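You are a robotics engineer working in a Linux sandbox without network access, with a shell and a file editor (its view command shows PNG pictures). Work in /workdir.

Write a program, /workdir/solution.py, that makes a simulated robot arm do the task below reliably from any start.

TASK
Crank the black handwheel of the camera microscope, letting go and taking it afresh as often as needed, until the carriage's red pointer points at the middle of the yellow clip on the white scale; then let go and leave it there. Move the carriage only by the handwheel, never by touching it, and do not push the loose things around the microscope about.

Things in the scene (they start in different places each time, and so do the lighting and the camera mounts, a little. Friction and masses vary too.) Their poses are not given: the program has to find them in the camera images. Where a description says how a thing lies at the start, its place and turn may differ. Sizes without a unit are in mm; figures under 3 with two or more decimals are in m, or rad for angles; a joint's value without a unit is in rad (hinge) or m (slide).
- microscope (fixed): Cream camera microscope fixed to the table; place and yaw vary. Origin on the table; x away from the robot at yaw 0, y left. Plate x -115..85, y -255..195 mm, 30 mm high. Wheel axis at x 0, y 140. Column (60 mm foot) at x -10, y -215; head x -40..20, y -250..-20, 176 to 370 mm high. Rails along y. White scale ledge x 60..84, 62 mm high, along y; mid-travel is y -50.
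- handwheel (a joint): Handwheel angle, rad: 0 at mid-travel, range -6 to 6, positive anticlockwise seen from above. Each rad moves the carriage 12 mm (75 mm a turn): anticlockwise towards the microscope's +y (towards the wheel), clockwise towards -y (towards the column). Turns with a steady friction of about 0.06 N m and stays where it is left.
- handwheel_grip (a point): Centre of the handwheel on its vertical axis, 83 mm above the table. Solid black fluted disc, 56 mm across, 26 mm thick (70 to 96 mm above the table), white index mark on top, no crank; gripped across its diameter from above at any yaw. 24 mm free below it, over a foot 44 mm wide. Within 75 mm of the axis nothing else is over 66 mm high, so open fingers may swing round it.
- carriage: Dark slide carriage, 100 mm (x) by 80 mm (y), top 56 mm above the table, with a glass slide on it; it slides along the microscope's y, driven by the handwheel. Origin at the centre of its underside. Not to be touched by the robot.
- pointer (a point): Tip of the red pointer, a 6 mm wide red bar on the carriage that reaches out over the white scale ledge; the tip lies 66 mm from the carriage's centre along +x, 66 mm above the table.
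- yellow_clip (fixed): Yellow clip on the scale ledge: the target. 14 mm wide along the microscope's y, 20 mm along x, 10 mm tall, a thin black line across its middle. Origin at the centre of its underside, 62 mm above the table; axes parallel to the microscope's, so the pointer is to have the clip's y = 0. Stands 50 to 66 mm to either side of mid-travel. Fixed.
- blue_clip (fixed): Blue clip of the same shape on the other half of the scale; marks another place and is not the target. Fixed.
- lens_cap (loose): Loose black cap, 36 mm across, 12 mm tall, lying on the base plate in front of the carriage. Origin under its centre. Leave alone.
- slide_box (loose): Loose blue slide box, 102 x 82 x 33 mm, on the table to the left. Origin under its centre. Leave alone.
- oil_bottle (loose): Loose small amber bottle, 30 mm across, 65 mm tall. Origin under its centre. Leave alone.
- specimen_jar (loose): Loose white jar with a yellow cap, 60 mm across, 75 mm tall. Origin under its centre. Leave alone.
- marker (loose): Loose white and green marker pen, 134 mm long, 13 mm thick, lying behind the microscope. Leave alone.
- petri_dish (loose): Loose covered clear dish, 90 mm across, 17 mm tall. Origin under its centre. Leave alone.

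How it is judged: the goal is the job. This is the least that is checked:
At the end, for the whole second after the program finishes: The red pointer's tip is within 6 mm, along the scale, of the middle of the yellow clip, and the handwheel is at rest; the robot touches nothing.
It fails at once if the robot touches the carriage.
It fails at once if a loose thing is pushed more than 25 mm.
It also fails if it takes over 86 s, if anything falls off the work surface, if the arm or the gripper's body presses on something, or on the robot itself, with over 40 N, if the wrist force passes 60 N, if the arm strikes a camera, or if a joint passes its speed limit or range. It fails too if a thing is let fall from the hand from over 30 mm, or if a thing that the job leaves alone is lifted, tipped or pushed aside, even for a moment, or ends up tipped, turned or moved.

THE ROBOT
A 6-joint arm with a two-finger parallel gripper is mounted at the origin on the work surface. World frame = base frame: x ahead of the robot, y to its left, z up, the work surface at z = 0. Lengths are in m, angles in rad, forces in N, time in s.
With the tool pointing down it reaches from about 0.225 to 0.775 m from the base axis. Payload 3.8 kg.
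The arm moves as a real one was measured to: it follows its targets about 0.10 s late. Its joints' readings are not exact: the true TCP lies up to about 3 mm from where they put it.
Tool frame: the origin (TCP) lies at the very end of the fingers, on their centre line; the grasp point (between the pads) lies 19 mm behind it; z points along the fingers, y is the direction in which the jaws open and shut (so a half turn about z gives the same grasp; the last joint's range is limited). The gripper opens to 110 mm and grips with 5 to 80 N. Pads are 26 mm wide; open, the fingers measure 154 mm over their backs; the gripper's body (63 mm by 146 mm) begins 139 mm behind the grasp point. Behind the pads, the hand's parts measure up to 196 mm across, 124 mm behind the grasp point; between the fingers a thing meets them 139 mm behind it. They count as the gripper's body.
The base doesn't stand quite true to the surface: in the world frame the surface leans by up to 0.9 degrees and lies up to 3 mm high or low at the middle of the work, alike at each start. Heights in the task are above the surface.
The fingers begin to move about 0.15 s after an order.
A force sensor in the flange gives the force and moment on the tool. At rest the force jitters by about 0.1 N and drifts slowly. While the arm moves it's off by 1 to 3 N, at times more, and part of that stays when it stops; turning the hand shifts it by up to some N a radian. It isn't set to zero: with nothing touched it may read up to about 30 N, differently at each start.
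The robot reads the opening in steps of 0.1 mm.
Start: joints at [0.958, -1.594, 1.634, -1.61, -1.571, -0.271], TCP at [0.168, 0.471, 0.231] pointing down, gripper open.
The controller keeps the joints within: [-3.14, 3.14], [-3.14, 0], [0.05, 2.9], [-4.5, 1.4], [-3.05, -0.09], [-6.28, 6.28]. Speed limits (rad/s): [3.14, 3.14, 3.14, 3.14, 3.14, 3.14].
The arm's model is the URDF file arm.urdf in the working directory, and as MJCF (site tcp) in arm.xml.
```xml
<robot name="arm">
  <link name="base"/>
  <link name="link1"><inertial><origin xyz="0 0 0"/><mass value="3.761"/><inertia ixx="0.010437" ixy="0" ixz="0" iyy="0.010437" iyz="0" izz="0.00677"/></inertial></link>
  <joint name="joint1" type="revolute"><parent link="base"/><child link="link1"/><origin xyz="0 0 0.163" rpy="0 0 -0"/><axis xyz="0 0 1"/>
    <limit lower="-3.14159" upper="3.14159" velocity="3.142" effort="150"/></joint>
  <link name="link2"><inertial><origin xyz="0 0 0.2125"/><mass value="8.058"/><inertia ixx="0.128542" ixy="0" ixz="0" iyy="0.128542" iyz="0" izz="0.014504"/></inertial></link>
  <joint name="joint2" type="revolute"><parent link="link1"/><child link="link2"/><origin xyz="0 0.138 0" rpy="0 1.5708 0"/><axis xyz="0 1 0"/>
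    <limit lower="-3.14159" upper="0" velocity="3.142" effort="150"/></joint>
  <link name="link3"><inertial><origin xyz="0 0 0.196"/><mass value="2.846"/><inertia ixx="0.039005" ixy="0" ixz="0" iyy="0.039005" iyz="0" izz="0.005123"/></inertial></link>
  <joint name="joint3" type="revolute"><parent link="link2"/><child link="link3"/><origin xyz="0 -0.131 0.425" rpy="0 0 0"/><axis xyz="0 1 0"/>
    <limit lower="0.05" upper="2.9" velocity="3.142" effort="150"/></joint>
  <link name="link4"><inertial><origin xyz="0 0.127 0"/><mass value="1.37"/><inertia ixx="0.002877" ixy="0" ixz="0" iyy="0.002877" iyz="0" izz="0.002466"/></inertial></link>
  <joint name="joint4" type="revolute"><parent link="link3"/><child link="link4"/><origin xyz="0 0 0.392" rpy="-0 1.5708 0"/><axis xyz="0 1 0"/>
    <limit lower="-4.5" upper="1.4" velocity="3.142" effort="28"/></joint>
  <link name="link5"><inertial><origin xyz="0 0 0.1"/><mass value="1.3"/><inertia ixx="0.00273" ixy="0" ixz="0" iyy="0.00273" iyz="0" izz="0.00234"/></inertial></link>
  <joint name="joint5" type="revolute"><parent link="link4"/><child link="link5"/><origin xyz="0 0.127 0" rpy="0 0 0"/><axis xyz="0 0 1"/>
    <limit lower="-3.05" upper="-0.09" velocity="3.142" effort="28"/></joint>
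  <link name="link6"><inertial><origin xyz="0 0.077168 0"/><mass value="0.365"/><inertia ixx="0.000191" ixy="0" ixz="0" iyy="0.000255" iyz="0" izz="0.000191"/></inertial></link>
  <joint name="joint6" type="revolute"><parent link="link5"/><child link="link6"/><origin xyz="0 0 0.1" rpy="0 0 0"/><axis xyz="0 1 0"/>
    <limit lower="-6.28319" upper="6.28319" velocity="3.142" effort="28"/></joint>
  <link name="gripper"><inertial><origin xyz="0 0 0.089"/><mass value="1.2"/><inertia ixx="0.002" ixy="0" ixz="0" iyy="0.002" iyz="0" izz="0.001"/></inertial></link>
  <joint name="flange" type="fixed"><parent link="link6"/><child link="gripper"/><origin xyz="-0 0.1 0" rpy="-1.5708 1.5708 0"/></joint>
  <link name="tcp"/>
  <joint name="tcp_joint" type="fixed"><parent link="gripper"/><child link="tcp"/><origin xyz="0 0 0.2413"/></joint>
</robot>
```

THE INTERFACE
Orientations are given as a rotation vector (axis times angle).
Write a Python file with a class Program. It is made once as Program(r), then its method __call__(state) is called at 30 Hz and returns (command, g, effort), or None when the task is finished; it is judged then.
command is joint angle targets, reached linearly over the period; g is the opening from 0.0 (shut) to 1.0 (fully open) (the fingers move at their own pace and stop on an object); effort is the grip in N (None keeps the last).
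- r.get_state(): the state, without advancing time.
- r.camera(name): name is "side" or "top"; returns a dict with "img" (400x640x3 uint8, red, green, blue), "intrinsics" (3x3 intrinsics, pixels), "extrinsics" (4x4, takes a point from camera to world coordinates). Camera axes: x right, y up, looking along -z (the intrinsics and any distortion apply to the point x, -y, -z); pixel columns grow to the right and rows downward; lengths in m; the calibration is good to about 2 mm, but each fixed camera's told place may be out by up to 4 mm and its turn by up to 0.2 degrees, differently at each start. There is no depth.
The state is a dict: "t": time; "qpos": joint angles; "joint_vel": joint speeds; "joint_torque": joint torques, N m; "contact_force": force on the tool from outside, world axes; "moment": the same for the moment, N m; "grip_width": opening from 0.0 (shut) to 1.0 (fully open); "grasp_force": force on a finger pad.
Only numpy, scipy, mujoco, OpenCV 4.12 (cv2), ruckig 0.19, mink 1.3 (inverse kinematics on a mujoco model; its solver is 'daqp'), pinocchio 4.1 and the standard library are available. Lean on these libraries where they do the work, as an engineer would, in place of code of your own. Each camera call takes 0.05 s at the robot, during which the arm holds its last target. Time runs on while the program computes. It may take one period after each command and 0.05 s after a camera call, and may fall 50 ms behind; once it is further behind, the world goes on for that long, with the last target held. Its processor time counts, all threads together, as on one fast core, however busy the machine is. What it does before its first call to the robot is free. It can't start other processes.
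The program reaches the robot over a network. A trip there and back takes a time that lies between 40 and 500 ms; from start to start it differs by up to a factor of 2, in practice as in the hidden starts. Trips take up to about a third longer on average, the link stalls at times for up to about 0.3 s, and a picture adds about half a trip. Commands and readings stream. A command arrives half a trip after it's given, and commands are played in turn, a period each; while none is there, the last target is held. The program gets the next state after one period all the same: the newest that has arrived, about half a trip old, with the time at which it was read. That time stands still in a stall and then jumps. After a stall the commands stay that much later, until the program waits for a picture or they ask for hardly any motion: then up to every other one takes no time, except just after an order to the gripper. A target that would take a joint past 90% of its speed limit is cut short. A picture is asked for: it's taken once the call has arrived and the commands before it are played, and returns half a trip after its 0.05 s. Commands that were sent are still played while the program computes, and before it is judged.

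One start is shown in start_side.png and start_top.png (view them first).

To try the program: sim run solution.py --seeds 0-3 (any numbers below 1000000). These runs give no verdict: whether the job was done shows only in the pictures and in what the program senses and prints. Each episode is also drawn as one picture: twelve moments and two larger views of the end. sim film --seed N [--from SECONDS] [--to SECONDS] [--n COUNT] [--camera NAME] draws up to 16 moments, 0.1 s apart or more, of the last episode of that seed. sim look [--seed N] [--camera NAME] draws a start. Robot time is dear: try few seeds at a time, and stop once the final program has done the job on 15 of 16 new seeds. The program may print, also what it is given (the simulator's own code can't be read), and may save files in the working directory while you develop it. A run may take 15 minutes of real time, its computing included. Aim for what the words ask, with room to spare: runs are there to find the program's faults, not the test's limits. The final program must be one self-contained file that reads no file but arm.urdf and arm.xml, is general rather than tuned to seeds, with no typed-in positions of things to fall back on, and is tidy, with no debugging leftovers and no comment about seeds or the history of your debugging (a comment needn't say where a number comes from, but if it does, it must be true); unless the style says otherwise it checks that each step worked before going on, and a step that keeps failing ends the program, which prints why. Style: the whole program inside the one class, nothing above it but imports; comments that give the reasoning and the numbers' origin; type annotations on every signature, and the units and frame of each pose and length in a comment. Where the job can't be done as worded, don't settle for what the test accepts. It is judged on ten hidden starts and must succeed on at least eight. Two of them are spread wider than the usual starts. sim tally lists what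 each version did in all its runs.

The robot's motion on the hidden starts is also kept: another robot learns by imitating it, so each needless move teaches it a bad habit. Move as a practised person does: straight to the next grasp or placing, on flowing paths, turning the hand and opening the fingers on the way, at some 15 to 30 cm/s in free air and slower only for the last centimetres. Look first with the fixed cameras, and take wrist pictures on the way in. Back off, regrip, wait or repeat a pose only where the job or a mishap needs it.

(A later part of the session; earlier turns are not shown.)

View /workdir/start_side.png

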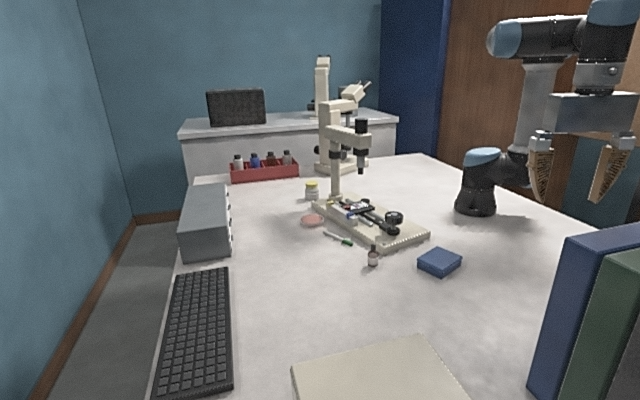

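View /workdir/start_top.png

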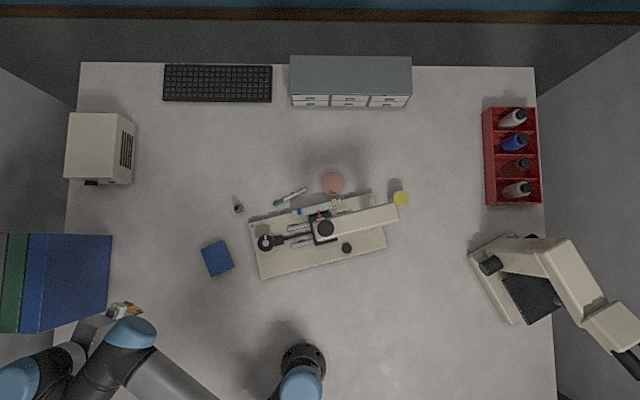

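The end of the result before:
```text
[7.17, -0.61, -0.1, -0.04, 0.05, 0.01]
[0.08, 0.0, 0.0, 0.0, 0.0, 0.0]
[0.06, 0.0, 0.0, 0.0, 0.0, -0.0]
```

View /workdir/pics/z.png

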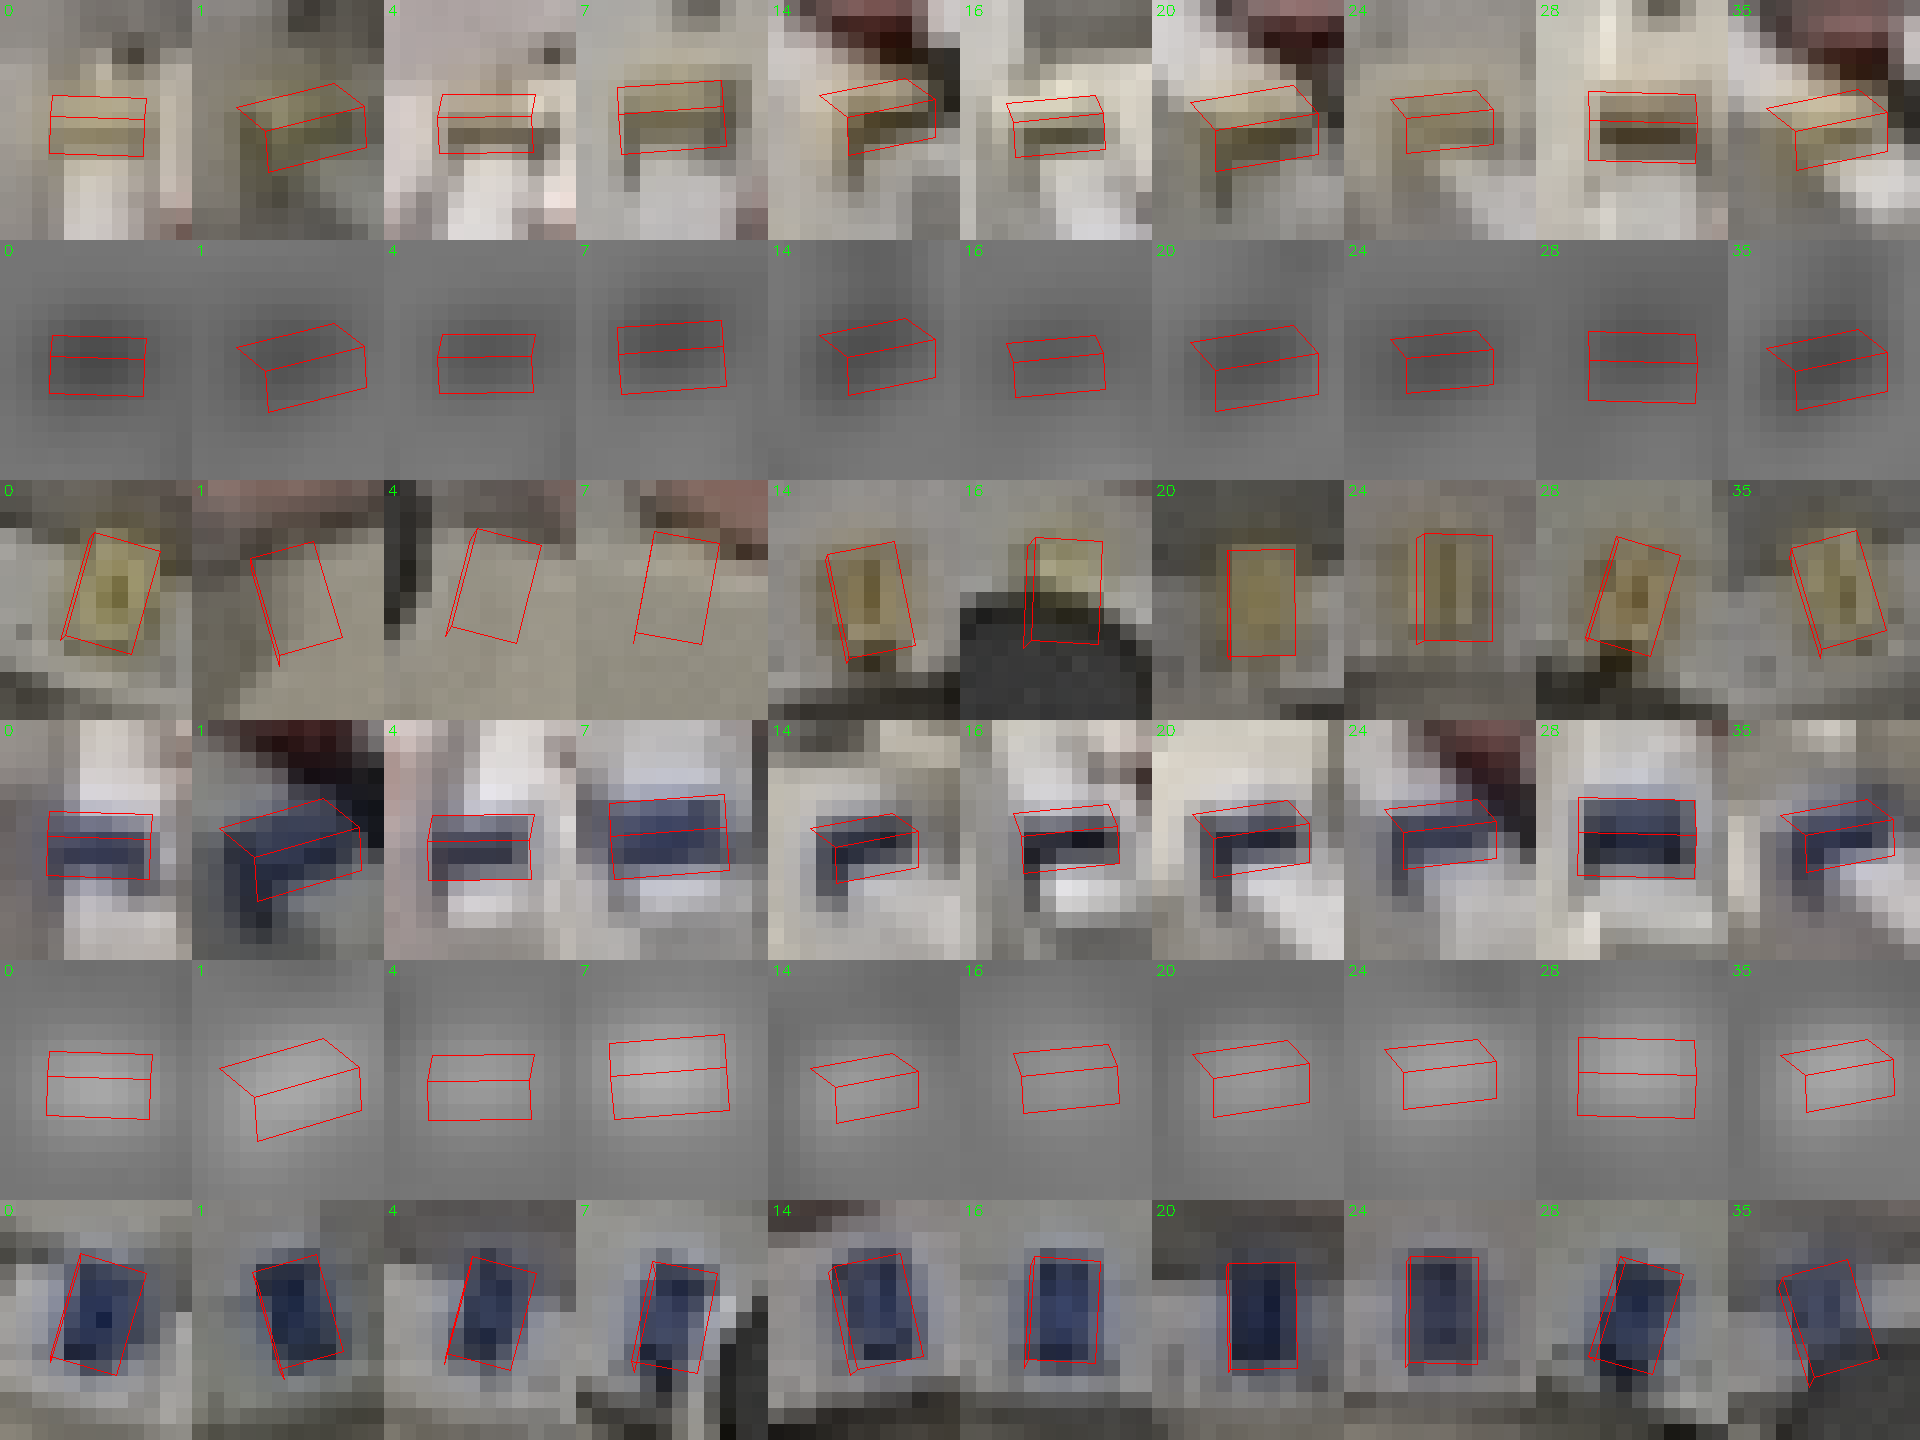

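```bash
cd /workdir; cat > dev/scan.py <<'E'
import model as M,numpy as np,pickle
from model import *
from multiprocessing import Pool
np.set_printoptions(precision=1,suppress=True,linewidth=200)
P=pickle.load(open('data/geo.pkl','rb'))[2]
del PARTS['yline'],PARTS['bline']
N=list(PARTS);grp=np.r_[0,np.repeat([1+N.index(n.replace('tab','clip')) for n in N],3)];grp=np.r_[grp,np.zeros(NL-len(grp),int)]
def scan(c,n,p,k,sig,win,ys=None,tie=25):
    p=p.copy();mid=-50+58*np.sign(p[k]+50)
    v=dict(c,side=n=='side',sh=slice(11,13) if n=='side' else slice(9,11),S=16)
    u=pix(v,p,np.array([77,mid,66.]));a=np.rint(u).astype(int)-10;v['roi']=(*a,21,21)
    v['idx']=np.kron(np.arange(441).reshape(21,21)*NL,np.ones((16,16),int))
    y=cv2.cvtColor(c['img'][a[1]:a[1]+21,a[0]:a[0]+21],cv2.COLOR_RGB2YCrCb).reshape(-1,3)
    Y,X=np.mgrid[:21,:21];w=np.exp(-((X+a[0]-u[0])**2+(Y+a[1]-u[1])**2)/4/(win if n=='side' else 4)**2).ravel()
    if ys is None: ys=mid+np.arange(-12,12.1,.5)
    E=[]
    for p[k] in ys:
        C=cover(v,p);on=C.any((0,1));C=C[...,on];g=grp[on];S=(g[:,None]==np.unique(g)).astype('f4')
        B=fl(C).reshape(441,-1)*w[:,None]/sig[0];m=y[:,0].mean();t=(y[:,0]-m)*w/sig[0]
        b=B.T@t;x=np.linalg.solve(B.T@B+np.linalg.inv(60**2*S@S.T+tie**2*np.eye(len(g))),b);e=t@t-b@x
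        B=fc((C*np.sqrt(np.clip((x+m)/m,.1,3)).astype('f4'))@S).reshape(441,-1)*w[:,None]/sig[1];t=y[:,1:]*w[:,None]/sig[1]
        b=B.T@t;e+=(t*t).sum()-(b*np.linalg.solve(B.T@B+np.eye(len(b))/20**2,b)).sum()
        E.append(e)
    return np.array(ys),np.array(E)
D={s:load(s) for s in P}
def setg(x):
    for c in 'yb':
        PARTS[c+'clip'][2:]=[x[0],x[1],-7,7,x[2],x[3]];PARTS[c+'tab'][2:]=[x[4],x[1],-7,7,x[5],x[2]]
    PSF.update(a=x[6],b=x[7],k=x[8],c=x[9],m=0)
def cost(x):
    setg(x);return sum(scan(D[s]['side'],'side',P[s],k,(6,.5),2,P[s][k]+np.arange(-4,4.1,1))[1].min() for s in P for k in(7,8))
def ev(a):
    sig,win,tie=a;R=[]
    for k in(7,8):
        for s in P:
            ys,a=scan(D[s]['top'],'top',P[s],k,sig,win,None,tie);ys,b=scan(D[s]['side'],'side',P[s],k,sig,win,None,tie)
            R.append([ys[a.argmin()]-P[s][k],ys[b.argmin()]-P[s][k],b.min(),np.ptp(a)])
    R=np.array(R).T;return f'{sig} {win} {tie} {R[2].mean()}\n top {R[0]}\n side{R[1]} {R[1].mean():.1f} {R[1].std():.1f}'
if __name__=='__main__':
    x=np.array([68,87.5,62,70,84,52,.4,1,.6,1.8]);st=np.array([.6,.6,0,.6,.6,1,.06,.15,.15,.1])
    for it in range(8):
        with Pool(4) as pool:e=np.array(pool.map(cost,[x]+[x+s*d for d in np.diag(st) for s in(-1,1)]))
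        a,b=e[1::2],e[2::2];x=x+.6*st*np.clip((a-b)/2/np.maximum(a+b-2*e[0],1e-3),-1,1);print(round(e[0]),x.round(2).tolist())
    setg(x)
    with Pool(4) as pool:print('\n'.join(pool.map(ev,[(s,w,t) for s in((6,.5),(12,.5),(100,.5),(6,10)) for w in(2,3) for t in(10,25)])))
E
export OMP_NUM_THREADS=1 OPENBLAS_NUM_THREADS=1; time python dev/scan.py
```

```text
6550 [67.64, 87.14, 62.0, 70.36, 84.36, 52.6, 0.44, 1.09, 0.51, 1.86]
5253 [67.28, 86.78, 62.0, 70.72, 84.72, 53.2, 0.47, 1.18, 0.42, 1.92]
4349 [66.92, 86.42, 62.0, 70.92, 85.08, 53.8, 0.51, 1.27, 0.33, 1.93]
3790 [66.56, 86.21, 62.0, 70.73, 84.92, 53.97, 0.54, 1.36, 0.24, 1.89]
3417 [66.2, 86.13, 62.0, 70.62, 84.72, 53.78, 0.58, 1.45, 0.15, 1.86]
3156 [65.84, 86.1, 62.0, 70.59, 84.52, 53.58, 0.62, 1.54, 0.15, 1.85]
2991 [65.48, 86.09, 62.0, 70.61, 84.37, 53.49, 0.64, 1.63, 0.24, 1.86]
2872 [65.12, 86.11, 62.0, 70.67, 84.3, 53.46, 0.67, 1.71, 0.33, 1.87]
(6, 0.5) 2 10 171.51363586380836
 top [ -0.4  16.3 -14.1  10.4   0.4   0.2   0.3   3.5   0.3   0.1  -0.1   0.5  -0.3   0.7  -1.4  -0.4  -0.3   0.    1.2  -0.2]
 side[-0.9 -3.2 -0.6 -4.6 -3.1 -0.3 -2.7  0.  -3.2 -2.4  1.9 -1.  -2.8 -2.3 -3.4 -2.4 -2.8 -2.  -3.8 -1.7] -2.1 1.5
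(6, 0.5) 2 25 139.34149886193785
 top [ -0.4  16.3 -14.1  10.4   0.4   0.2   0.3   3.5  -0.2   0.1  -0.1   0.5  -0.3   0.7  -1.4  -0.9  -0.3   0.    1.2  -0.2]
 side[-0.9 -3.2 -0.6 -4.6 -3.1 -0.8 -2.7  0.  -3.7 -2.4  1.9 -1.  -2.8 -2.3 -3.9 -3.9 -3.3 -2.  -4.3 -1.7] -2.3 1.6
(6, 0.5) 3 10 493.80308465162005
 top [ -0.4  16.3 -14.1  10.4   0.4   0.2   0.3   3.5   0.3   0.1  -0.1   0.5  -0.3   0.7  -1.4  -0.4  -0.3   0.    1.2  -0.2]
 side[-1.4 -4.2 -0.6 -4.6 -2.6 -0.8 -2.7  0.  -3.7 -2.4  2.4 -1.  -2.8 -2.8 -3.9 -2.4 -2.3 -2.  -3.8 -1.7] -2.2 1.6
(6, 0.5) 3 25 439.31363819115387
 top [ -0.4  16.3 -14.1  10.4   0.4   0.2   0.3   3.5  -0.2   0.1  -0.1   0.5  -0.3   0.7  -1.4  -0.9  -0.3   0.    1.2  -0.2]
 side[-1.4 -4.2 -0.6 -4.6 -2.6 -0.8 -2.7  0.  -3.7 -2.4  2.4 -1.  -2.8 -2.8 -4.4 -2.9 -2.8 -2.  -3.8 -2.2] -2.3 1.6
(12, 0.5) 2 10 80.04547873774847
 top [ -0.4  16.3 -14.1  10.4   0.4   0.2   0.3   4.    0.3   0.1  -0.1   0.5  -0.3   1.2  -1.9  -0.9  -0.3   0.5   1.2  -0.2]
 side[-2.4 -5.2 -2.1 -6.1 -4.1  0.7 -3.7 -1.  -3.7 -2.9  1.4 -1.  -3.3 -2.8 -4.4 -1.9 -2.3 -2.  -4.8 -1.7] -2.7 1.8
(12, 0.5) 2 25 60.34877597698336
 top [ -0.4  16.3 -14.1  10.4   0.4   0.2   0.3   4.    0.3   0.1  -0.1   1.   -0.3   1.2  -1.9  -0.9  -0.3   0.5   1.2  -0.2]
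 side[-1.9 -5.2 -2.1 -6.1 -3.6 -0.8 -3.2 -1.  -3.7 -2.9  1.4 -1.  -3.3 -2.8 -4.4 -2.4 -2.3 -2.  -4.8 -1.7] -2.7 1.7
(12, 0.5) 3 10 219.68268318776168
 top [ -0.4  16.3 -14.1  10.4   0.4   0.2   0.3   4.    0.3   0.1  -0.1   0.5  -0.3   1.2  -1.9  -0.9  -0.3   0.5   1.2  -0.2]
 side[-1.9 -5.2 -2.6 -6.1 -4.1 -0.8 -3.7 -1.  -4.2 -2.9  1.4 -1.  -3.3 -2.8 -4.4 -1.9 -2.3 -2.  -4.8 -1.7] -2.8 1.7
(12, 0.5) 3 25 186.72188453601532
 top [ -0.4  16.3 -14.1  10.4   0.4   0.2   0.3   4.    0.3   0.1  -0.1   1.   -0.3   1.2  -1.9  -0.9  -0.3   0.5   1.2  -0.2]
 side[-1.9 -5.2 -2.1 -6.1 -3.6 -1.3 -3.2 -1.  -4.2 -2.9  1.9 -1.  -3.3 -2.8 -4.9 -2.4 -2.3 -2.  -4.3 -1.7] -2.7 1.7
(100, 0.5) 2 10 27.738840670361185
 top [ -0.4  16.3 -14.1  10.4   0.4   0.2   0.3   4.    0.3  -0.4  -0.1   0.5  -0.3   1.7  -1.9  -0.9  -0.3   0.5   1.2  -0.2]
 side[-4.4 -6.2 -6.1 -8.6 -6.1 -6.3 -5.2 -1.5 -6.7 -3.9  0.9 -1.5 -4.8 -3.8 -6.9 -3.9 -2.3 -2.  -6.3 -1.7] -4.4 2.3
(100, 0.5) 2 25 27.39266125760377
 top [ -0.4  16.3 -14.1  10.4   0.4   0.2   0.3   4.    0.3  -0.4  -0.1   0.5  -0.3   1.7  -1.9  -0.9  -0.3   0.5   1.2  -0.2]
 side[-3.9 -6.2 -5.1 -8.1 -6.1 -5.8 -5.2 -1.5 -6.2 -3.9  0.9 -1.5 -4.3 -3.3 -6.4 -3.4 -2.3 -2.  -6.3 -1.7] -4.1 2.2
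(100, 0.5) 3 10 97.88751363234904
 top [ -0.4  16.3 -14.1  10.4   0.4   0.2   0.3   4.    0.3  -0.4  -0.1   0.5  -0.3   1.7  -1.9  -0.9  -0.3   0.5   1.2  -0.2]
 side[-2.9 -5.7 -5.1 -8.1 -6.1 -5.8 -5.2 -1.5 -6.7 -3.4  0.9 -1.5 -4.8 -3.8 -6.4 -3.9 -3.3 -2.  -6.3 -2.2] -4.2 2.2
(100, 0.5) 3 25 96.57981632066965
 top [ -0.4  16.3 -14.1  10.4   0.4   0.2   0.3   4.    0.3  -0.4  -0.1   0.5  -0.3   1.7  -1.9  -0.9  -0.3   0.5   1.2  -0.2]
 side[-2.9 -5.7 -4.6 -7.6 -5.6 -5.3 -4.7 -1.5 -6.2 -3.4  0.9 -1.5 -4.3 -3.3 -5.9 -3.4 -3.3 -2.  -5.8 -1.7] -3.9 2.0
(6, 10) 2 10 134.3536432142637
 top [ -0.9  14.3 -14.1   3.4   2.9  -0.3  -1.2  -2.    1.8   0.6  -1.6  -0.    0.2  -0.3  -0.4   0.1  -0.8  -0.5   1.2   0.3]
 side[ 2.1 -0.7  0.4 -1.6 -1.1  0.2 -0.7  3.  -2.7 -0.4  4.4 -1.  -2.8 -1.8 -2.4 -2.9 -2.8 -3.5 -2.8 -1.7] -0.9 2.1
(6, 10) 2 25 104.95136157177276
 top [ -0.9  14.3 -14.1   3.4   1.9   0.2  -1.2  -4.    1.3   0.6  -1.6  -0.    0.2  -0.3  -0.4   0.1  -0.3  -0.5   1.2   0.3]
 side[ 1.6 -0.7  0.4 -2.1 -2.1 -0.8 -1.2  3.  -3.2 -0.9  4.4 -1.  -2.8 -1.8 -2.4 -4.4 -4.3 -4.5 -2.8 -2.2] -1.4 2.3
(6, 10) 3 10 380.2408955880702
 top [ -0.9  14.3 -14.1   3.4   2.9  -0.3  -1.2  -2.    1.8   0.6  -1.6  -0.    0.2  -0.3  -0.4   0.1  -0.8  -0.5   1.2   0.3]
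 side[ 2.1 -0.2  0.4 -1.1 -1.1 -0.3 12.8  4.5 -2.7 -0.4  4.9 -1.  -2.3 -1.8 -1.4 -2.9 -2.8 -3.5 -2.8 -2.2] -0.1 3.7
(6, 10) 3 25 331.90708201326413
 top [ -0.9  14.3 -14.1   3.4   1.9   0.2  -1.2  -4.    1.3   0.6  -1.6  -0.    0.2  -0.3  -0.4   0.1  -0.3  -0.5   1.2   0.3]
 side[ 1.6 -0.7  0.4 -1.1 -1.6 -0.8 -0.7  4.5 -3.2 -0.9  4.9 -1.5 -2.8 -1.8 -1.4 -4.4 -3.8 -4.5 -2.8 -2.7] -1.2 2.5

real	0m17.730s
user	1m3.554s
sys	0m0.584s
```

```bash
cd /workdir; cat > solution.py <<'E'
from typing import Any, Generator, Iterator, Optional, Sequence

import cv2
import mink
import mujoco
import numpy as np
import ruckig
from scipy.interpolate import BPoly
from scipy.spatial.transform import Rotation


class Program:
    """Cranks the microscope's handwheel until the pointer stands at the yellow clip.

    A pixel covers 3 mm of the scale from above and 9 mm from the side, and the microscope's
    head often hides pointer and clip from above. So a solid model of the microscope is drawn
    and fitted to both pictures, which reads fractions of a pixel and allows for what is hidden.
    The clip is less than one turn of the wheel away and the wrist has two, so one grasp does.

    Frames: "world" is the robot's base frame, "scope" the microscope's own as the task gives it.
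    Seeing works in mm and pixels, moving in m; angles are in rad throughout.
    A "view" is the dict of a camera call, with the working data of the fit added to it.
    """

    class Failure(Exception):
        """A step did not work; the message says why."""

    # ------------------------------------------------------------------ the microscope
    # From the task; mm, scope frame.
    WHEEL_Y, WHEEL_TOP, WHEEL_DIAMETER = 140.0, 96.0, 56.0
    MID_TRAVEL, HALF_TRAVEL, MM_PER_RAD = -50.0, 72.0, 12.0
    CLIP_NEAR, CLIP_FAR = 50.0, 66.0  # either side of mid-travel

    # Entries of a "scene" vector: the scope's origin (mm, world); its yaw and its lean about the
    # world's x and y (rad); the y of carriage and clips (mm, scope); and for each camera a shift
    # of its picture (pixels, right and down), which takes up the error in its told pose.
    X, Y, Z, YAW, LEAN_X, LEAN_Y, CARRIAGE, YELLOW, BLUE = range(9)
    SHIFT = {"top": [9, 10], "side": [11, 12]}
    # Steps for finite differences, each a good fraction of a pixel in the picture.
    STEP = np.array([1.5, 1.5, 1.5, 0.008, 0.01, 0.01, 2, 2, 2, 0.5, 0.5, 0.5, 0.5])
    # Prior spread about zero of height, lean and shifts. It is tighter than the task's bounds
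    # because the fit takes neighbouring pixels as independent and so overrates them.
    SPREAD = np.array([np.inf, np.inf, 1, np.inf, 0.004, 0.004, *[np.inf] * 3, *[0.33] * 4])

    # name: (round, rides on, rough brightness, x0, x1, y0, y1, z0, z1), in mm, scope frame; the y
    # of a riding part counts from that scene entry, and the index mark turns about the wheel's
    # axis. Sizes that the task does not give were measured in pictures from the two cameras.
    # The order is that of drawing: later parts cover earlier ones, from above and from the side.
    PARTS = {
        "plate": (False, None, 0.8, -115, 85, -255, 195, 0, 30),
        "column foot": (True, None, 0.8, -40, 20, -245, -185, 30, 49.5),
        "column": (True, None, 0.8, -29, 9, -234, -196, 49.5, 275),
        "near rail": (False, None, 0.6, -36, -24, -166, 66, 30, 43.5),
        "screw": (False, None, 0.1, -6, 6, -166, 90, 32, 48),
        "far rail": (False, None, 0.6, 24, 36, -166, 66, 30, 43.5),
        "carriage": (False, CARRIAGE, 0.1, -50, 50, -40, 40, 44, 56),
        "right spring": (False, CARRIAGE, 0.7, -34, 15, -22, -18, 56, 60),
        "slide": (False, CARRIAGE, 0.8, -38, 38, -13, 13, 56, 59),
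        "specimen": (False, CARRIAGE, 0.4, -6, 14, -8, 8, 59, 59),
        "left spring": (False, CARRIAGE, 0.7, -34, 15, 18, 22, 56, 60),
        "red block": (False, CARRIAGE, 0.3, 36, 50.5, -8, 8, 56, 66.5),
        "ledge": (False, None, 0.8, 60, 84, -135, 35, 30, 62),
        "red bar": (False, CARRIAGE, 0.3, 50, 66, -3, 3, 63, 68),
        "yellow tab": (False, YELLOW, 0.7, 84, 86.5, -7, 7, 53, 62),
        "yellow clip": (False, YELLOW, 0.7, 66, 86, -7, 7, 62, 72),
        "blue tab": (False, BLUE, 0.3, 84, 86.5, -7, 7, 53, 62),
        "blue clip": (False, BLUE, 0.3, 66, 86, -7, 7, 62, 72),
        "gearbox": (False, None, 0.1, -16, 16, 88, 122, 30, 45),
        "wheel foot": (True, None, 0.1, -22, 22, 118, 162, 30, 44),
        "shaft": (True, None, 0.1, -7, 7, 133, 147, 44, 70),
        "wheel": (True, None, 0.1, -27, 27, 113, 167, 70, 96),
        "hub": (True, None, 0.7, -11, 11, 129, 151, 96, 98.5),
        "index mark": (False, None, 0.8, 13, 25, -3, 3, 96, 97),
        "beam": (False, None, 0.8, -34, 14, -245, -19, 272, 322),
        "camera": (True, None, 0.1, -31, 11, -69, -27, 322, 372),
    }
    SAME_PAINT = {"red bar": "red block", "yellow tab": "yellow clip", "blue tab": "blue clip"}

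    # The cameras sharpen brightness and smear colour. Widths (pixels) and gain are fitted to
    # their pictures; the misfits (grey levels) weigh brightness against the much cleaner colour.
    LUMA_BLUR, SHARPEN_BLUR, SHARPEN_GAIN, CHROMA_BLUR = 0.6, 1.3, 0.45, 1.85
    LUMA_MISFIT, CHROMA_MISFIT = 6.0, 0.5
    MIN_TINT = 8.0  # grey levels of chroma that tell a painted part from a white or cream one

    # ------------------------------------------------------------------ the motion
    PERIOD = 1 / 30  # s
    FULL_OPENING = 110.0  # mm
    CLEAR_OPENING = 0.85  # share of the full opening: 19 mm of air on each side of the wheel
    # Fingertip height (mm, scope): 21 mm of the rim lie between the pads, the tips pass over
    # everything near the wheel (66 mm), and the wrist's housing stays above the head (370 mm).
    GRASP_HEIGHT = 75.0
    GRIP = 20.0  # N; the wheel's friction (0.06 N m) asks only about 1 N along each pad
    WRIST_RANGE = 6.1  # rad, a little inside the last joint's limit
    FORCE_LIMIT = 35.0  # N, well short of the task's 60 N
    TOLERANCE = 2.5  # mm along the scale: above the scatter of a reading, well inside the 6 mm
    MAX_TURNS = 5

    def __init__(self, r: Any) -> None:
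        cv2.setNumThreads(1)
        self.robot = r
        model = mujoco.MjModel.from_xml_path("arm.xml")
        self.arm = mink.Configuration(model)
        self.tcp_task = mink.FrameTask("tcp", "site", position_cost=1.0, orientation_cost=0.3)

        # Face 0 is the background; each part then has its flanks, its +y face and its top.
        names = list(self.PARTS)
        self.paint = {name: 1 + names.index(self.SAME_PAINT.get(name, name)) for name in names}
        self.face_paint = np.r_[0, np.repeat(list(self.paint.values()), 3)]
        self.corners = [self._prism(part[0], part[3:]) for part in self.PARTS.values()]

        self.state: dict = {}
        self.scene = np.zeros(len(self.STEP))
        self.position = np.zeros(3)  # commanded TCP; m, world
        self.rotation = Rotation.identity()  # commanded; tool to world
        self.opening, self.grip = 1.0, self.GRIP
        self.force_zero = np.zeros(3)  # N, world: the reading with nothing touched
        self.commands = self._run()

    def __call__(self, state: dict) -> Optional[tuple]:
        self.state = state
        try:
            return next(self.commands, None)
        except self.Failure as reason:
            print(f"Stopped: {reason}")
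            return None

    # ================================================================== the job
    def _run(self) -> Iterator[tuple]:
        """Look, take the wheel, crank it, let go."""
        self.arm.update(np.array(self.state["qpos"]))
        tcp = self.arm.get_transform_frame_to_world("tcp", "site").as_matrix()
        self.position, self.rotation = tcp[:3, 3], Rotation.from_matrix(tcp[:3, :3])
        self.force_zero = np.array(self.state["contact_force"])

        self._survey()
        try:
            yield from self._reach()
            yield from self._grasp()
            yield from self._crank()
        except self.Failure:
            yield from self._leave()
            raise
        yield from self._leave()
        print(f"Done: the pointer is seen {abs(self._gap()):.1f} mm from the clip's middle.")

    def _gap(self) -> float:
        """From the pointer to the yellow clip; mm along the scope's y."""
        return self.scene[self.YELLOW] - self.scene[self.CARRIAGE]

    def _reach(self) -> Iterator[tuple]:
        """One sweep from the start to the grasp, turning the hand on the way."""
        goal = self._to_world(self.scene, np.array([0, self.WHEEL_Y, self.GRASP_HEIGHT]))  # m
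        turn = self._gap() / self.MM_PER_RAD

        # The jaws should end the turn in line with the side camera, where they hide least.
        # Of the grasps that do so, take the nearest that leaves the wrist room for the turn.
        sight = self.side_camera - goal
        jaws = self.rotation.apply([0, 1, 0])
        swing = np.arctan2(sight[1], sight[0]) - np.arctan2(jaws[1], jaws[0]) - turn
        swings = swing + np.pi * np.arange(-5, 6)
        start = self.arm.q
        wrists = self._solve(goal, self.rotation)[5] - swings  # the last joint's axis points down
        self.arm.update(start)
        spare = 0.4  # rad kept for a correction
        fits = np.maximum(abs(wrists), abs(wrists - turn)) < self.WRIST_RANGE - spare
        swing = min(swings[fits], key=abs)

        # Three control points on the wheel's axis make the last centimetres a plain descent.
        up = np.array([0, 0, 1.0])
        points = [self.position, goal + 0.16 * up, goal + 0.10 * up, goal]
        lean = np.r_[self.scene[[self.LEAN_X, self.LEAN_Y]], 0]
        first = self.rotation
        self.opening = self.CLEAR_OPENING
        for position, share in self._sweep(points):
            part = np.sin(np.pi / 2 * min(share / 0.9, 1))
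            self.position = position
            self.rotation = (Rotation.from_rotvec(part * lean)
                             * Rotation.from_rotvec(part * swing * up) * first)
            self._guard("on the way to the wheel")
            yield self._command()

    def _grasp(self) -> Iterator[tuple]:
        """Shut the fingers and see that they stop on something as wide as the wheel."""
        self.opening = 0.0
        held = 0
        for _ in range(round(4 / self.PERIOD)):
            yield self._command()
            excess = self.state["grip_width"] * self.FULL_OPENING - self.WHEEL_DIAMETER  # mm
            if excess > 28:  # neither finger can be at the rim yet
                self.force_zero += 0.5 * self._force()
            elif excess < -12:
                raise self.Failure("the fingers shut without meeting the wheel")
            else:
                self._centre()
            held = held + 1 if abs(excess) < 6 and self.state["grasp_force"] > self.grip / 2 else 0
            if held == 3:
                return
        raise self.Failure("the fingers got no firm hold of the wheel")

    def _crank(self) -> Iterator[tuple]:
        """Turn by what is lacking and look, still holding on, until the pointer is there."""
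        for _ in range(self.MAX_TURNS):
            turn = self._gap() / self.MM_PER_RAD
            overrun = abs(self.arm.q[5] - turn) - self.WRIST_RANGE
            if overrun > 0:
                yield from self._release()
                yield from self._spin(-np.sign(turn) * (overrun + 0.5), holding=False)
                yield from self._grasp()
            yield from self._spin(turn, holding=True)
            for _ in range(3):  # the arm runs 0.1 s behind its targets
                yield self._command()
            self.scene[self.CARRIAGE] += turn * self.MM_PER_RAD
            self._read_pointer()
            if abs(self._gap()) <= self.TOLERANCE:
                return
            self.grip = min(1.5 * self.grip, 2 * self.GRIP)  # the pads may have slipped
        raise self.Failure(f"the pointer is still {abs(self._gap()):.1f} mm from the clip")

    def _release(self) -> Iterator[tuple]:
        """Open the fingers and see that they come clear of the rim."""
        self.opening = self.CLEAR_OPENING
        for _ in range(round(3 / self.PERIOD)):
            yield self._command()
            if self.state["grip_width"] * self.FULL_OPENING > self.WHEEL_DIAMETER + 8:
                return
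        raise self.Failure("the fingers do not open")

    def _leave(self) -> Iterator[tuple]:
        """Let go and lift the fingertips 40 mm over the wheel."""
        yield from self._release()
        for position, _ in self._sweep([self.position, self.position + [0, 0, 0.06]]):
            self.position = position
            yield self._command()

    # ================================================================== moving
    def _spin(self, angle: float, holding: bool) -> Iterator[tuple]:
        """Turn the hand about its own axis by angle (rad, anticlockwise seen from above)."""
        first = self.rotation
        for turned in self._ramp(angle, speed=1.6, acceleration=3.0):
            self.rotation = first * Rotation.from_rotvec([0, 0, -turned])
            if holding:
                self._centre()
            self._guard("while turning")
            yield self._command()

    def _centre(self) -> None:
        """Give way to the wheel's sideways push, which brings the hand onto its true axis."""
        jaws = self.rotation.apply([0, 1, 0])
        push = self._force() @ jaws
        push -= np.clip(push, -3, 3)
        self.position = self.position + jaws * np.clip(0.0002 * push, -0.005, 0.005) * self.PERIOD

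    def _force(self) -> np.ndarray:
        """Force on the tool from outside; N, world."""
        return self.state["contact_force"] - self.force_zero

    def _guard(self, when: str) -> None:
        force = np.linalg.norm(self._force())
        if force > self.FORCE_LIMIT:
            raise self.Failure(f"the hand met {force:.0f} N {when}")

    def _sweep(self, points: Sequence[np.ndarray]) -> Iterator[tuple[np.ndarray, float]]:
        """Per period, the place (m, world) on the points' Bezier curve and the share covered."""
        curve = BPoly(np.array(points)[:, None], [0, 1])
        knots = np.linspace(0, 1, 400)
        length = np.r_[0, np.linalg.norm(np.diff(curve(knots), axis=0), axis=1).cumsum()]  # m
        for covered in self._ramp(length[-1], speed=0.28, acceleration=0.45):
            yield curve(np.interp(covered, length, knots)), covered / length[-1]

    def _ramp(self, distance: float, speed: float, acceleration: float) -> Iterator[float]:
        """Per period, the progress of a jerk-limited move from rest to rest (m or rad, and s)."""
        move, profile = ruckig.InputParameter(1), ruckig.Trajectory(1)
        move.current_position, move.target_position = [0.0], [distance]
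        move.max_velocity, move.max_acceleration = [speed], [acceleration]
        move.max_jerk = [6 * acceleration]
        ruckig.Ruckig(1).calculate(move, profile)
        for t in np.arange(0, profile.duration, self.PERIOD) + self.PERIOD:
            yield profile.at_time(min(t, profile.duration))[0][0]

    def _solve(self, position: np.ndarray, rotation: Rotation) -> np.ndarray:
        """Joint angles, next to the last ones, for a TCP pose (m, world; tool to world)."""
        turn = mink.SO3.from_matrix(rotation.as_matrix())
        self.tcp_task.set_target(mink.SE3.from_rotation_and_translation(turn, position))
        for _ in range(50):
            if np.linalg.norm(self.tcp_task.compute_error(self.arm)) < 1e-5:
                return self.arm.q
            step = mink.solve_ik(self.arm, [self.tcp_task], 1.0, "daqp", damping=1e-6)
            self.arm.integrate_inplace(step, 0.3 / max(abs(step).max(), 0.3))  # 0.3 rad at most
        raise self.Failure(f"the arm cannot reach {position.round(3)}")

    def _command(self) -> tuple[np.ndarray, float, float]:
        return self._solve(self.position, self.rotation), self.opening, self.grip

    # ================================================================== seeing
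    def _look(self) -> list[dict]:
        """Views from the top and the side; "ycc" holds brightness and zero-centred Cr, Cb."""
        views = []
        for name in self.SHIFT:
            shot = self.robot.camera(name)
            ycc = cv2.cvtColor(shot["img"].astype(np.float32), cv2.COLOR_RGB2YCrCb)
            views.append(dict(shot, name=name, ycc=ycc))
        return views

    def _survey(self) -> None:
        """Fill in the scene, with fresh pictures if the first ones do not serve."""
        for tries_left in (2, 1, 0):
            views = self._look()
            self.side_camera = views[1]["extrinsics"][:3, 3]
            try:
                self.scene = self._find_microscope(views[0])
                self._fit(views, [self.YAW, self.CARRIAGE], rounds=4, fine=2)
                self._find_clips(views)
                self._fit(views, [self.YAW, self.LEAN_X, self.LEAN_Y, self.CARRIAGE], 4, fine=6)
                self._read_clip(views)
                return
            except self.Failure:
                if not tries_left:
                    raise

    def _find_microscope(self, top: dict) -> np.ndarray:
        """A rough scene from the top view: the wheel gives the place, the lead screw the yaw."""
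        light = np.log(cv2.GaussianBlur(top["ycc"][..., 0], (0, 0), 0.6) + 10)

        def sample(x: np.ndarray, y: np.ndarray, z: float) -> np.ndarray:
            """Log brightness at points in mm, world."""
            points = np.stack(np.broadcast_arrays(x, y, z), -1) / 1000
            pixels = self._project(top, points).astype(np.float32)
            return cv2.remap(light, pixels, None, cv2.INTER_LINEAR, borderMode=cv2.BORDER_REPLICATE)

        # A plan of all the arm can reach ahead, level with the wheel's top, 3 mm to the cell.
        # There the wheel is a dark ring between a bright hub and the bright plate.
        x, y = np.mgrid[100:850:3, -600:600:3].astype(float)
        plan = sample(x, y, self.WHEEL_TOP)
        radius = 3 * np.hypot(*np.mgrid[-15:16, -15:16])  # mm
        bands = [(radius >= a) & (radius < b) for a, b in ((0, 7), (14, 25), (33, 44))]
        hub, rim, plate = (cv2.filter2D(plan, -1, band / band.sum()) for band in bands)
        ring = np.minimum(hub, plate) - rim
        peaks = np.flatnonzero(ring == cv2.dilate(ring, np.ones((15, 15))))

        # Other things make rings too, so each is tried against the look of the whole microscope.
        yaws = np.arange(-np.pi, np.pi, 0.01)
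        sin, cos = np.sin(yaws)[:, None], np.cos(yaws)[:, None]
        along = np.arange(60, 120, 4)  # mm from the wheel's axis: the screw's bare stretch
        expected = np.repeat([part[2] for part in self.PARTS.values()], 3)
        whole = dict(top, corner=np.zeros(2), size=light.shape, fine=1)
        best_match, best = 0.45, None  # the microscope scores over 0.6, other things under 0.45
        for peak in peaks[np.argsort(-ring.flat[peaks])[:12]]:
            wx, wy = x.flat[peak], y.flat[peak]
            left, screw, right = (
                sample(wx + sin * along + cos * off, wy - cos * along + sin * off, 44).mean(1)
                for off in (-50, 0, 50))
            dark = np.convolve(np.minimum(left, right) - screw, np.hanning(15), "same")
            yaw = yaws[dark.argmax()]
            scene = np.zeros(len(self.STEP))
            scene[[self.X, self.Y, self.YAW]] = (
                wx + self.WHEEL_Y * np.sin(yaw), wy - self.WHEEL_Y * np.cos(yaw), yaw)
            scene[[self.CARRIAGE, self.YELLOW, self.BLUE]] = self.MID_TRAVEL + np.array(
                [0, 0.5, -0.5]) * (self.CLIP_NEAR + self.CLIP_FAR)
            faces = self._draw(whole, scene)
            if faces.any():
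                match = np.corrcoef(expected[faces[faces > 0] - 1], light[faces > 0])[0, 1]
                if match > best_match:
                    best_match, best = match, scene
        if best is None:
            raise self.Failure("the microscope is not to be found in the top picture")
        return best

    def _find_clips(self, views: list[dict]) -> None:
        """Place a clip on each half of the scale; the one with less blue in it is the yellow."""
        offsets = np.arange(self.CLIP_NEAR, self.CLIP_FAR + 1, 2)  # mm
        found = []
        for entry, part in ((self.YELLOW, "yellow clip"), (self.BLUE, "blue clip")):
            places = self.MID_TRAVEL + np.sign(self.scene[entry] - self.MID_TRAVEL) * offsets
            place, (_, blueness) = self._scan(views, part, places)
            found.append((blueness, place))
        (yellow, self.scene[self.YELLOW]), (blue, self.scene[self.BLUE]) = sorted(found)
        if yellow > -self.MIN_TINT or blue < 0:
            raise self.Failure("the scale does not show a yellow and a blue clip")

    def _read_clip(self, views: list[dict]) -> None:
        """Measure the yellow clip finely, once the microscope's pose is settled."""
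        side = np.sign(self.scene[self.YELLOW] - self.MID_TRAVEL)
        places = self.MID_TRAVEL + side * np.linspace(self.CLIP_NEAR, self.CLIP_FAR, 33)
        self.scene[self.YELLOW], _ = self._scan(views, "yellow clip", places)

    def _read_pointer(self) -> None:
        """Measure where the carriage has got to."""
        views = self._look()
        self._fit(views, [self.CARRIAGE], rounds=3, fine=6)

    def _scan(self, views: list[dict], part: str, places: np.ndarray) -> tuple[float, np.ndarray]:
        """Of the places (y in mm, scope) the one where a riding part best explains the pixels
        around it, and the colour (Cr, Cb) it then has in the side view."""
        _, entry, _, x0, x1, _, _, z0, z1 = self.PARTS[part]
        middle = np.array([(x0 + x1) / 2, places.mean(), (z0 + z1) / 2])  # mm, scope
        scene = self.scene.copy()
        cost, tints = np.zeros(len(places)), np.zeros((len(places), 2))
        for view in views:
            centre = self._pixels(view, scene, middle)
            window = self._window(view, centre - 9, centre + 9, fine=12)
            rows, columns = np.indices(window["size"])
            u, v = centre - window["corner"]
            reach = 2.0 if view["name"] == "side" else 4.0  # pixels; about the part's own size
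            weight = np.exp(-((columns - u) ** 2 + (rows - v) ** 2) / (2 * reach) ** 2)
            for k, scene[entry] in enumerate(places):
                misfit, colours = self._explain(window, scene, weight.reshape(-1, 1))
                cost[k] += misfit
                if view["name"] == "side":
                    tints[k] = colours[self.paint[part]]
        return places[cost.argmin()], tints[cost.argmin()]

    def _explain(self, window: dict, scene: np.ndarray,
                 weight: np.ndarray) -> tuple[float, np.ndarray]:
        """The misfit left once the model is coloured to suit a window; each paint's Cr, Cb."""
        cover = self._cover(window, scene)
        seen = cover.any((0, 1))
        cover = cover[..., seen]
        paints = np.unique(self.face_paint[seen])
        member = (self.face_paint[seen, None] == paints).astype(np.float32)
        pixels = window["ycc"].reshape(-1, 3)
        mean = pixels[:, 0].mean()

        # Faces of one paint get like brightness (within 10 levels, against 60 between paints)
        # and one hue. Were they free, a face could pose as background and the part slide by it.
        prior = np.linalg.inv(60 ** 2 * member @ member.T + 10 ** 2 * np.eye(len(member)))
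        luma, luma_cost = self._regress(
            self._soften(cover), pixels[:, :1] - mean, weight / self.LUMA_MISFIT, prior)
        lit = np.sqrt(np.clip(1 + luma / mean, 0.1, 3))
        smeared = cv2.GaussianBlur(cover @ (lit * member), (0, 0), self.CHROMA_BLUR)
        chroma, chroma_cost = self._regress(
            smeared, pixels[:, 1:], weight / self.CHROMA_MISFIT, np.eye(len(paints)) / 20 ** 2)
        colours = np.zeros((len(self.PARTS) + 1, 2))
        colours[paints] = chroma
        return luma_cost + chroma_cost, colours

    def _fit(self, views: list[dict], free: list[int], rounds: int, fine: int) -> None:
        """Gauss-Newton on brightness, over the scope's place, the shifts and the free entries."""
        box = self._prism(False, (-120, 95, -200, 200, 20, 100))  # mm, scope: all on the plate
        windows = []
        for view in views:
            outline = self._pixels(view, self.scene, box)
            windows.append(self._window(view, outline.min(0), outline.max(0), fine))
        weights = [np.full(np.prod(w["size"]), 1 / self.LUMA_MISFIT, np.float32) for w in windows]
        steps = np.diag(self.STEP)
        for _ in range(rounds):
            scene = self.scene
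            hessian, gradient = np.diag(self.SPREAD ** -2), -scene / self.SPREAD ** 2
            for window, weight in zip(windows, weights):
                seen = self._detail(window["ycc"][..., 0]).ravel()
                basis = self._detail(self._soften(self._cover(window, scene)))
                luma, _ = self._regress(basis, seen[:, None], weight[:, None],
                                        np.eye(len(self.face_paint)) / 40 ** 2)
                misfit = seen - (basis @ luma).ravel()
                # Shadows, glints, loose things and the hand are not modelled: they count less.
                local = cv2.GaussianBlur(misfit.reshape(window["size"]) ** 2, (0, 0), 0.8)
                weight[:] = (self.LUMA_MISFIT ** 2 + local.ravel() / 2) ** -0.5

                shift = self.SHIFT[window["name"]]
                slopes = np.zeros((len(seen), len(scene)))
                for k in free + shift:
                    slopes[:, k] = (self._render(window, scene + steps[k], luma)
                                    - self._render(window, scene - steps[k], luma)) / 2 / self.STEP[k]
                # So far off, moving the microscope a little just shifts its image.
                middle = box.mean(0)
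                flow = [self._pixels(window, scene + unit, middle) for unit in np.eye(3, len(scene))]
                slopes[:, :3] = slopes[:, shift] @ (flow - self._pixels(window, scene, middle)).T
                slopes *= weight[:, None]
                hessian += slopes.T @ slopes
                gradient += slopes.T @ (weight * misfit)
            moving = hessian.diagonal() > 0
            self.scene[moving] += np.linalg.solve(hessian[np.ix_(moving, moving)], gradient[moving])

    @staticmethod
    def _regress(basis: np.ndarray, values: np.ndarray, weight: np.ndarray,
                 prior: np.ndarray) -> tuple[np.ndarray, float]:
        """Weighted ridge regression of pixel values on basis images: coefficients and cost."""
        a, b = basis.reshape(len(values), -1) * weight, values * weight
        moment = a.T @ b
        solution = np.linalg.solve(a.T @ a + prior, moment)
        return solution.astype(np.float32), float((b * b).sum() - (moment * solution).sum())

    # ================================================================== drawing the model
    @staticmethod
    def _prism(is_round: bool, bounds: Sequence[float]) -> np.ndarray:
        """Corners of an upright box or cylinder within bounds (mm, scope), the lower ones first."""
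        x0, x1, y0, y1, z0, z1 = bounds
        angles = np.linspace(0, 2 * np.pi, 20, endpoint=False)
        unit = ((1 + np.c_[np.cos(angles), np.sin(angles)]) / 2 if is_round
                else np.array([[0, 0], [1, 0], [1, 1], [0, 1]]))
        outline = unit * [x1 - x0, y1 - y0] + [x0, y0]
        return np.array([[x, y, z] for z in (z0, z1) for x, y in outline], float)

    def _to_world(self, scene: np.ndarray, points: np.ndarray) -> np.ndarray:
        """Points from mm, scope frame, to m, world."""
        lean = Rotation.from_rotvec([scene[self.LEAN_X], scene[self.LEAN_Y], 0])
        yaw = Rotation.from_rotvec([0, 0, scene[self.YAW]])
        return ((lean * yaw).apply(points) + scene[:3]) / 1000

    @staticmethod
    def _project(view: dict, points: np.ndarray) -> np.ndarray:
        """Pixels (column, row) of points in m, world, by the told calibration."""
        pose = view["extrinsics"]
        rays = ((points - pose[:3, 3]) @ pose[:3, :3] * [1, -1, -1]) @ view["intrinsics"].T
        return rays[..., :2] / rays[..., 2:]

    def _pixels(self, view: dict, scene: np.ndarray, points: np.ndarray) -> np.ndarray:
        """Pixels (column, row) of points in mm, scope frame."""
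        return self._project(view, self._to_world(scene, points)) + scene[self.SHIFT[view["name"]]]

    def _window(self, view: dict, low: np.ndarray, high: np.ndarray, fine: int) -> dict:
        """The view cut to the pixels low..high, to be drawn with fine x fine samples a pixel."""
        u, v = np.maximum(np.floor(low), 0).astype(int)
        right, bottom = np.maximum(np.ceil(high) + 1, 0).astype(int)
        ycc = view["ycc"][v:bottom, u:right]
        if not ycc.size:
            raise self.Failure(f"the microscope lies outside the {view['name']} picture")
        size = ycc.shape[:2]
        bins = len(self.face_paint) * np.arange(np.prod(size)).reshape(size)
        return dict(view, ycc=ycc, corner=np.array([u, v]), size=size, fine=fine,
                    bins=bins.repeat(fine, 0).repeat(fine, 1))

    def _draw(self, window: dict, scene: np.ndarray) -> np.ndarray:
        """The number of the face seen at each sample of the window."""
        solids = []
        for (name, part), corners in zip(self.PARTS.items(), self.corners):
            if name == "index mark":
                angle = (scene[self.CARRIAGE] - self.MID_TRAVEL) / self.MM_PER_RAD
                corners = Rotation.from_rotvec([0, 0, angle]).apply(corners) + [0, self.WHEEL_Y, 0]
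            elif part[1] is not None:
                corners = corners + [0, scene[part[1]], 0]
            solids.append(corners)
        pixels = self._pixels(window, scene, np.vstack(solids)) - window["corner"]
        samples = np.rint(16 * ((pixels + 0.5) * window["fine"] - 0.5)).astype(np.int32)
        faces = np.zeros(np.multiply(window["size"], window["fine"]), np.uint8)
        for k, solid in enumerate(np.split(samples, np.cumsum([len(s) for s in solids[:-1]]))):
            cv2.fillConvexPoly(faces, cv2.convexHull(solid), 3 * k + 1, shift=4)
            if len(solid) == 8 and window["name"] == "side":
                cv2.fillConvexPoly(faces, solid[[2, 3, 7, 6]], 3 * k + 2, shift=4)
            cv2.fillConvexPoly(faces, solid[len(solid) // 2:], 3 * k + 3, shift=4)
        return faces

    def _cover(self, window: dict, scene: np.ndarray) -> np.ndarray:
        """The share of each pixel that each face fills: rows x columns x faces."""
        counts = np.bincount((window["bins"] + self._draw(window, scene)).ravel(),
                             minlength=np.prod(window["size"]) * len(self.face_paint))
        return counts.reshape(*window["size"], -1).astype(np.float32) / window["fine"] ** 2

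    def _render(self, window: dict, scene: np.ndarray, luma: np.ndarray) -> np.ndarray:
        """The detail the camera would see, pixel after pixel, given each face's brightness."""
        samples = cv2.LUT(self._draw(window, scene), np.resize(luma, 256))
        picture = cv2.resize(samples, window["size"][::-1], interpolation=cv2.INTER_AREA)
        return self._detail(self._soften(picture)).ravel()

    def _soften(self, picture: np.ndarray) -> np.ndarray:
        """Blur and sharpen brightness as the cameras do."""
        soft = cv2.GaussianBlur(picture, (0, 0), self.LUMA_BLUR)
        return soft + self.SHARPEN_GAIN * (soft - cv2.GaussianBlur(soft, (0, 0), self.SHARPEN_BLUR))

    @staticmethod
    def _detail(picture: np.ndarray) -> np.ndarray:
        """Take out the local mean, and the uneven lighting with it."""
        return picture - cv2.blur(picture, (9, 9))
E
cat > dev/off.py <<'E'
import sys,pickle,time,numpy as np,glob,re
sys.path.insert(0,'/workdir')
from solution import Program
np.set_printoptions(precision=3,suppress=True,linewidth=200)
class R:
    def __init__(s,d):s.d=d
    def camera(s,n):return s.d[n][0]
E=[]
for s in sorted(int(re.findall(r'\d+',f)[0]) for f in glob.glob('data/s*.pkl')):
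    P=Program(R(pickle.load(open(f'data/s{s}.pkl','rb'))));t=time.process_time();P._survey();t=time.process_time()-t
    v=P._look();o=[]
    for k,n in((7,'yellow clip'),(8,'blue clip')):
        pl=-50+np.sign(P.scene[k]+50)*np.arange(46,70.1,.5);a=P._scan(v[:1],n,pl)[0];b,c=P._scan(v[1:],n,pl);o+=[a,b-a,round(c[1])]
    print(s,f'{t:.2f}s',P.scene,np.array(o))
E
export OMP_NUM_THREADS=1 OPENBLAS_NUM_THREADS=1; python dev/off.py
```

```text
0 0.38s [ 493.793  -47.415   -0.419   -0.292    0.007    0.006  -45.926 -100.      16.       0.216   -0.37     0.433    0.23 ] [-100.     4.   -26.    15.5    4.5   27. ]
1 0.38s [ 598.764   76.589    0.432    0.266    0.008    0.013  -48.367 -116.       8.       0.019   -0.284    0.256   -0.119] [-97.  -23.  -13.    8.5  -7.   16. ]
4 0.34s [ 628.147 -100.694   -1.368   -0.257    0.005    0.007  -47.103 -102.       8.       0.056    0.532   -0.507    0.468] [-96.   -6.  -22.    7.5   0.   19. ]
7 0.37s [ 620.461   43.006   -1.422   -0.203   -0.005   -0.01   -53.326 -100.      16.       0.266    0.001    0.083    0.524] [-103.    6.  -17.   18.    2.   20.]
14 0.37s [ 476.707 -132.596   -0.879    0.214    0.003    0.016  -52.647    9.5   -106.      -0.147    0.713   -0.82     0.306] [   9.5   -3.   -21.  -106.5   -3.    22. ]
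16 0.32s [ 560.545 -164.004   -1.815   -0.093    0.003    0.009  -46.689 -103.       0.       0.042    0.728   -0.75     0.7  ] [-103.     3.5  -18.     0.    -1.    13. ]
20 0.36s [ 432.685   33.78    -0.59     0.014    0.005    0.011  -51.703    2.    -108.      -0.101    0.455   -0.464    0.218] [   2.    -1.   -19.  -108.5   -1.5   18. ]
24 0.33s [ 445.245 -114.606    0.404    0.001    0.007    0.015  -51.503 -101.5     10.      -0.429    0.793   -1.006   -0.283] [-101.5   -5.5  -22.    10.    -5.    21. ]
28 0.39s [ 480.399  128.195   -0.91    -0.28     0.004    0.001  -48.889 -101.5      8.       0.006    0.386   -0.349    0.289] [-101.5    0.   -21.     7.5   -2.    24. ]
35 0.38s [ 586.526 -108.574   -2.3      0.268    0.005    0.006  -49.124    1.5   -100.       0.404   -0.079    0.156    1.025] [   1.5    0.   -21.  -100.5    0.5   28. ]
```

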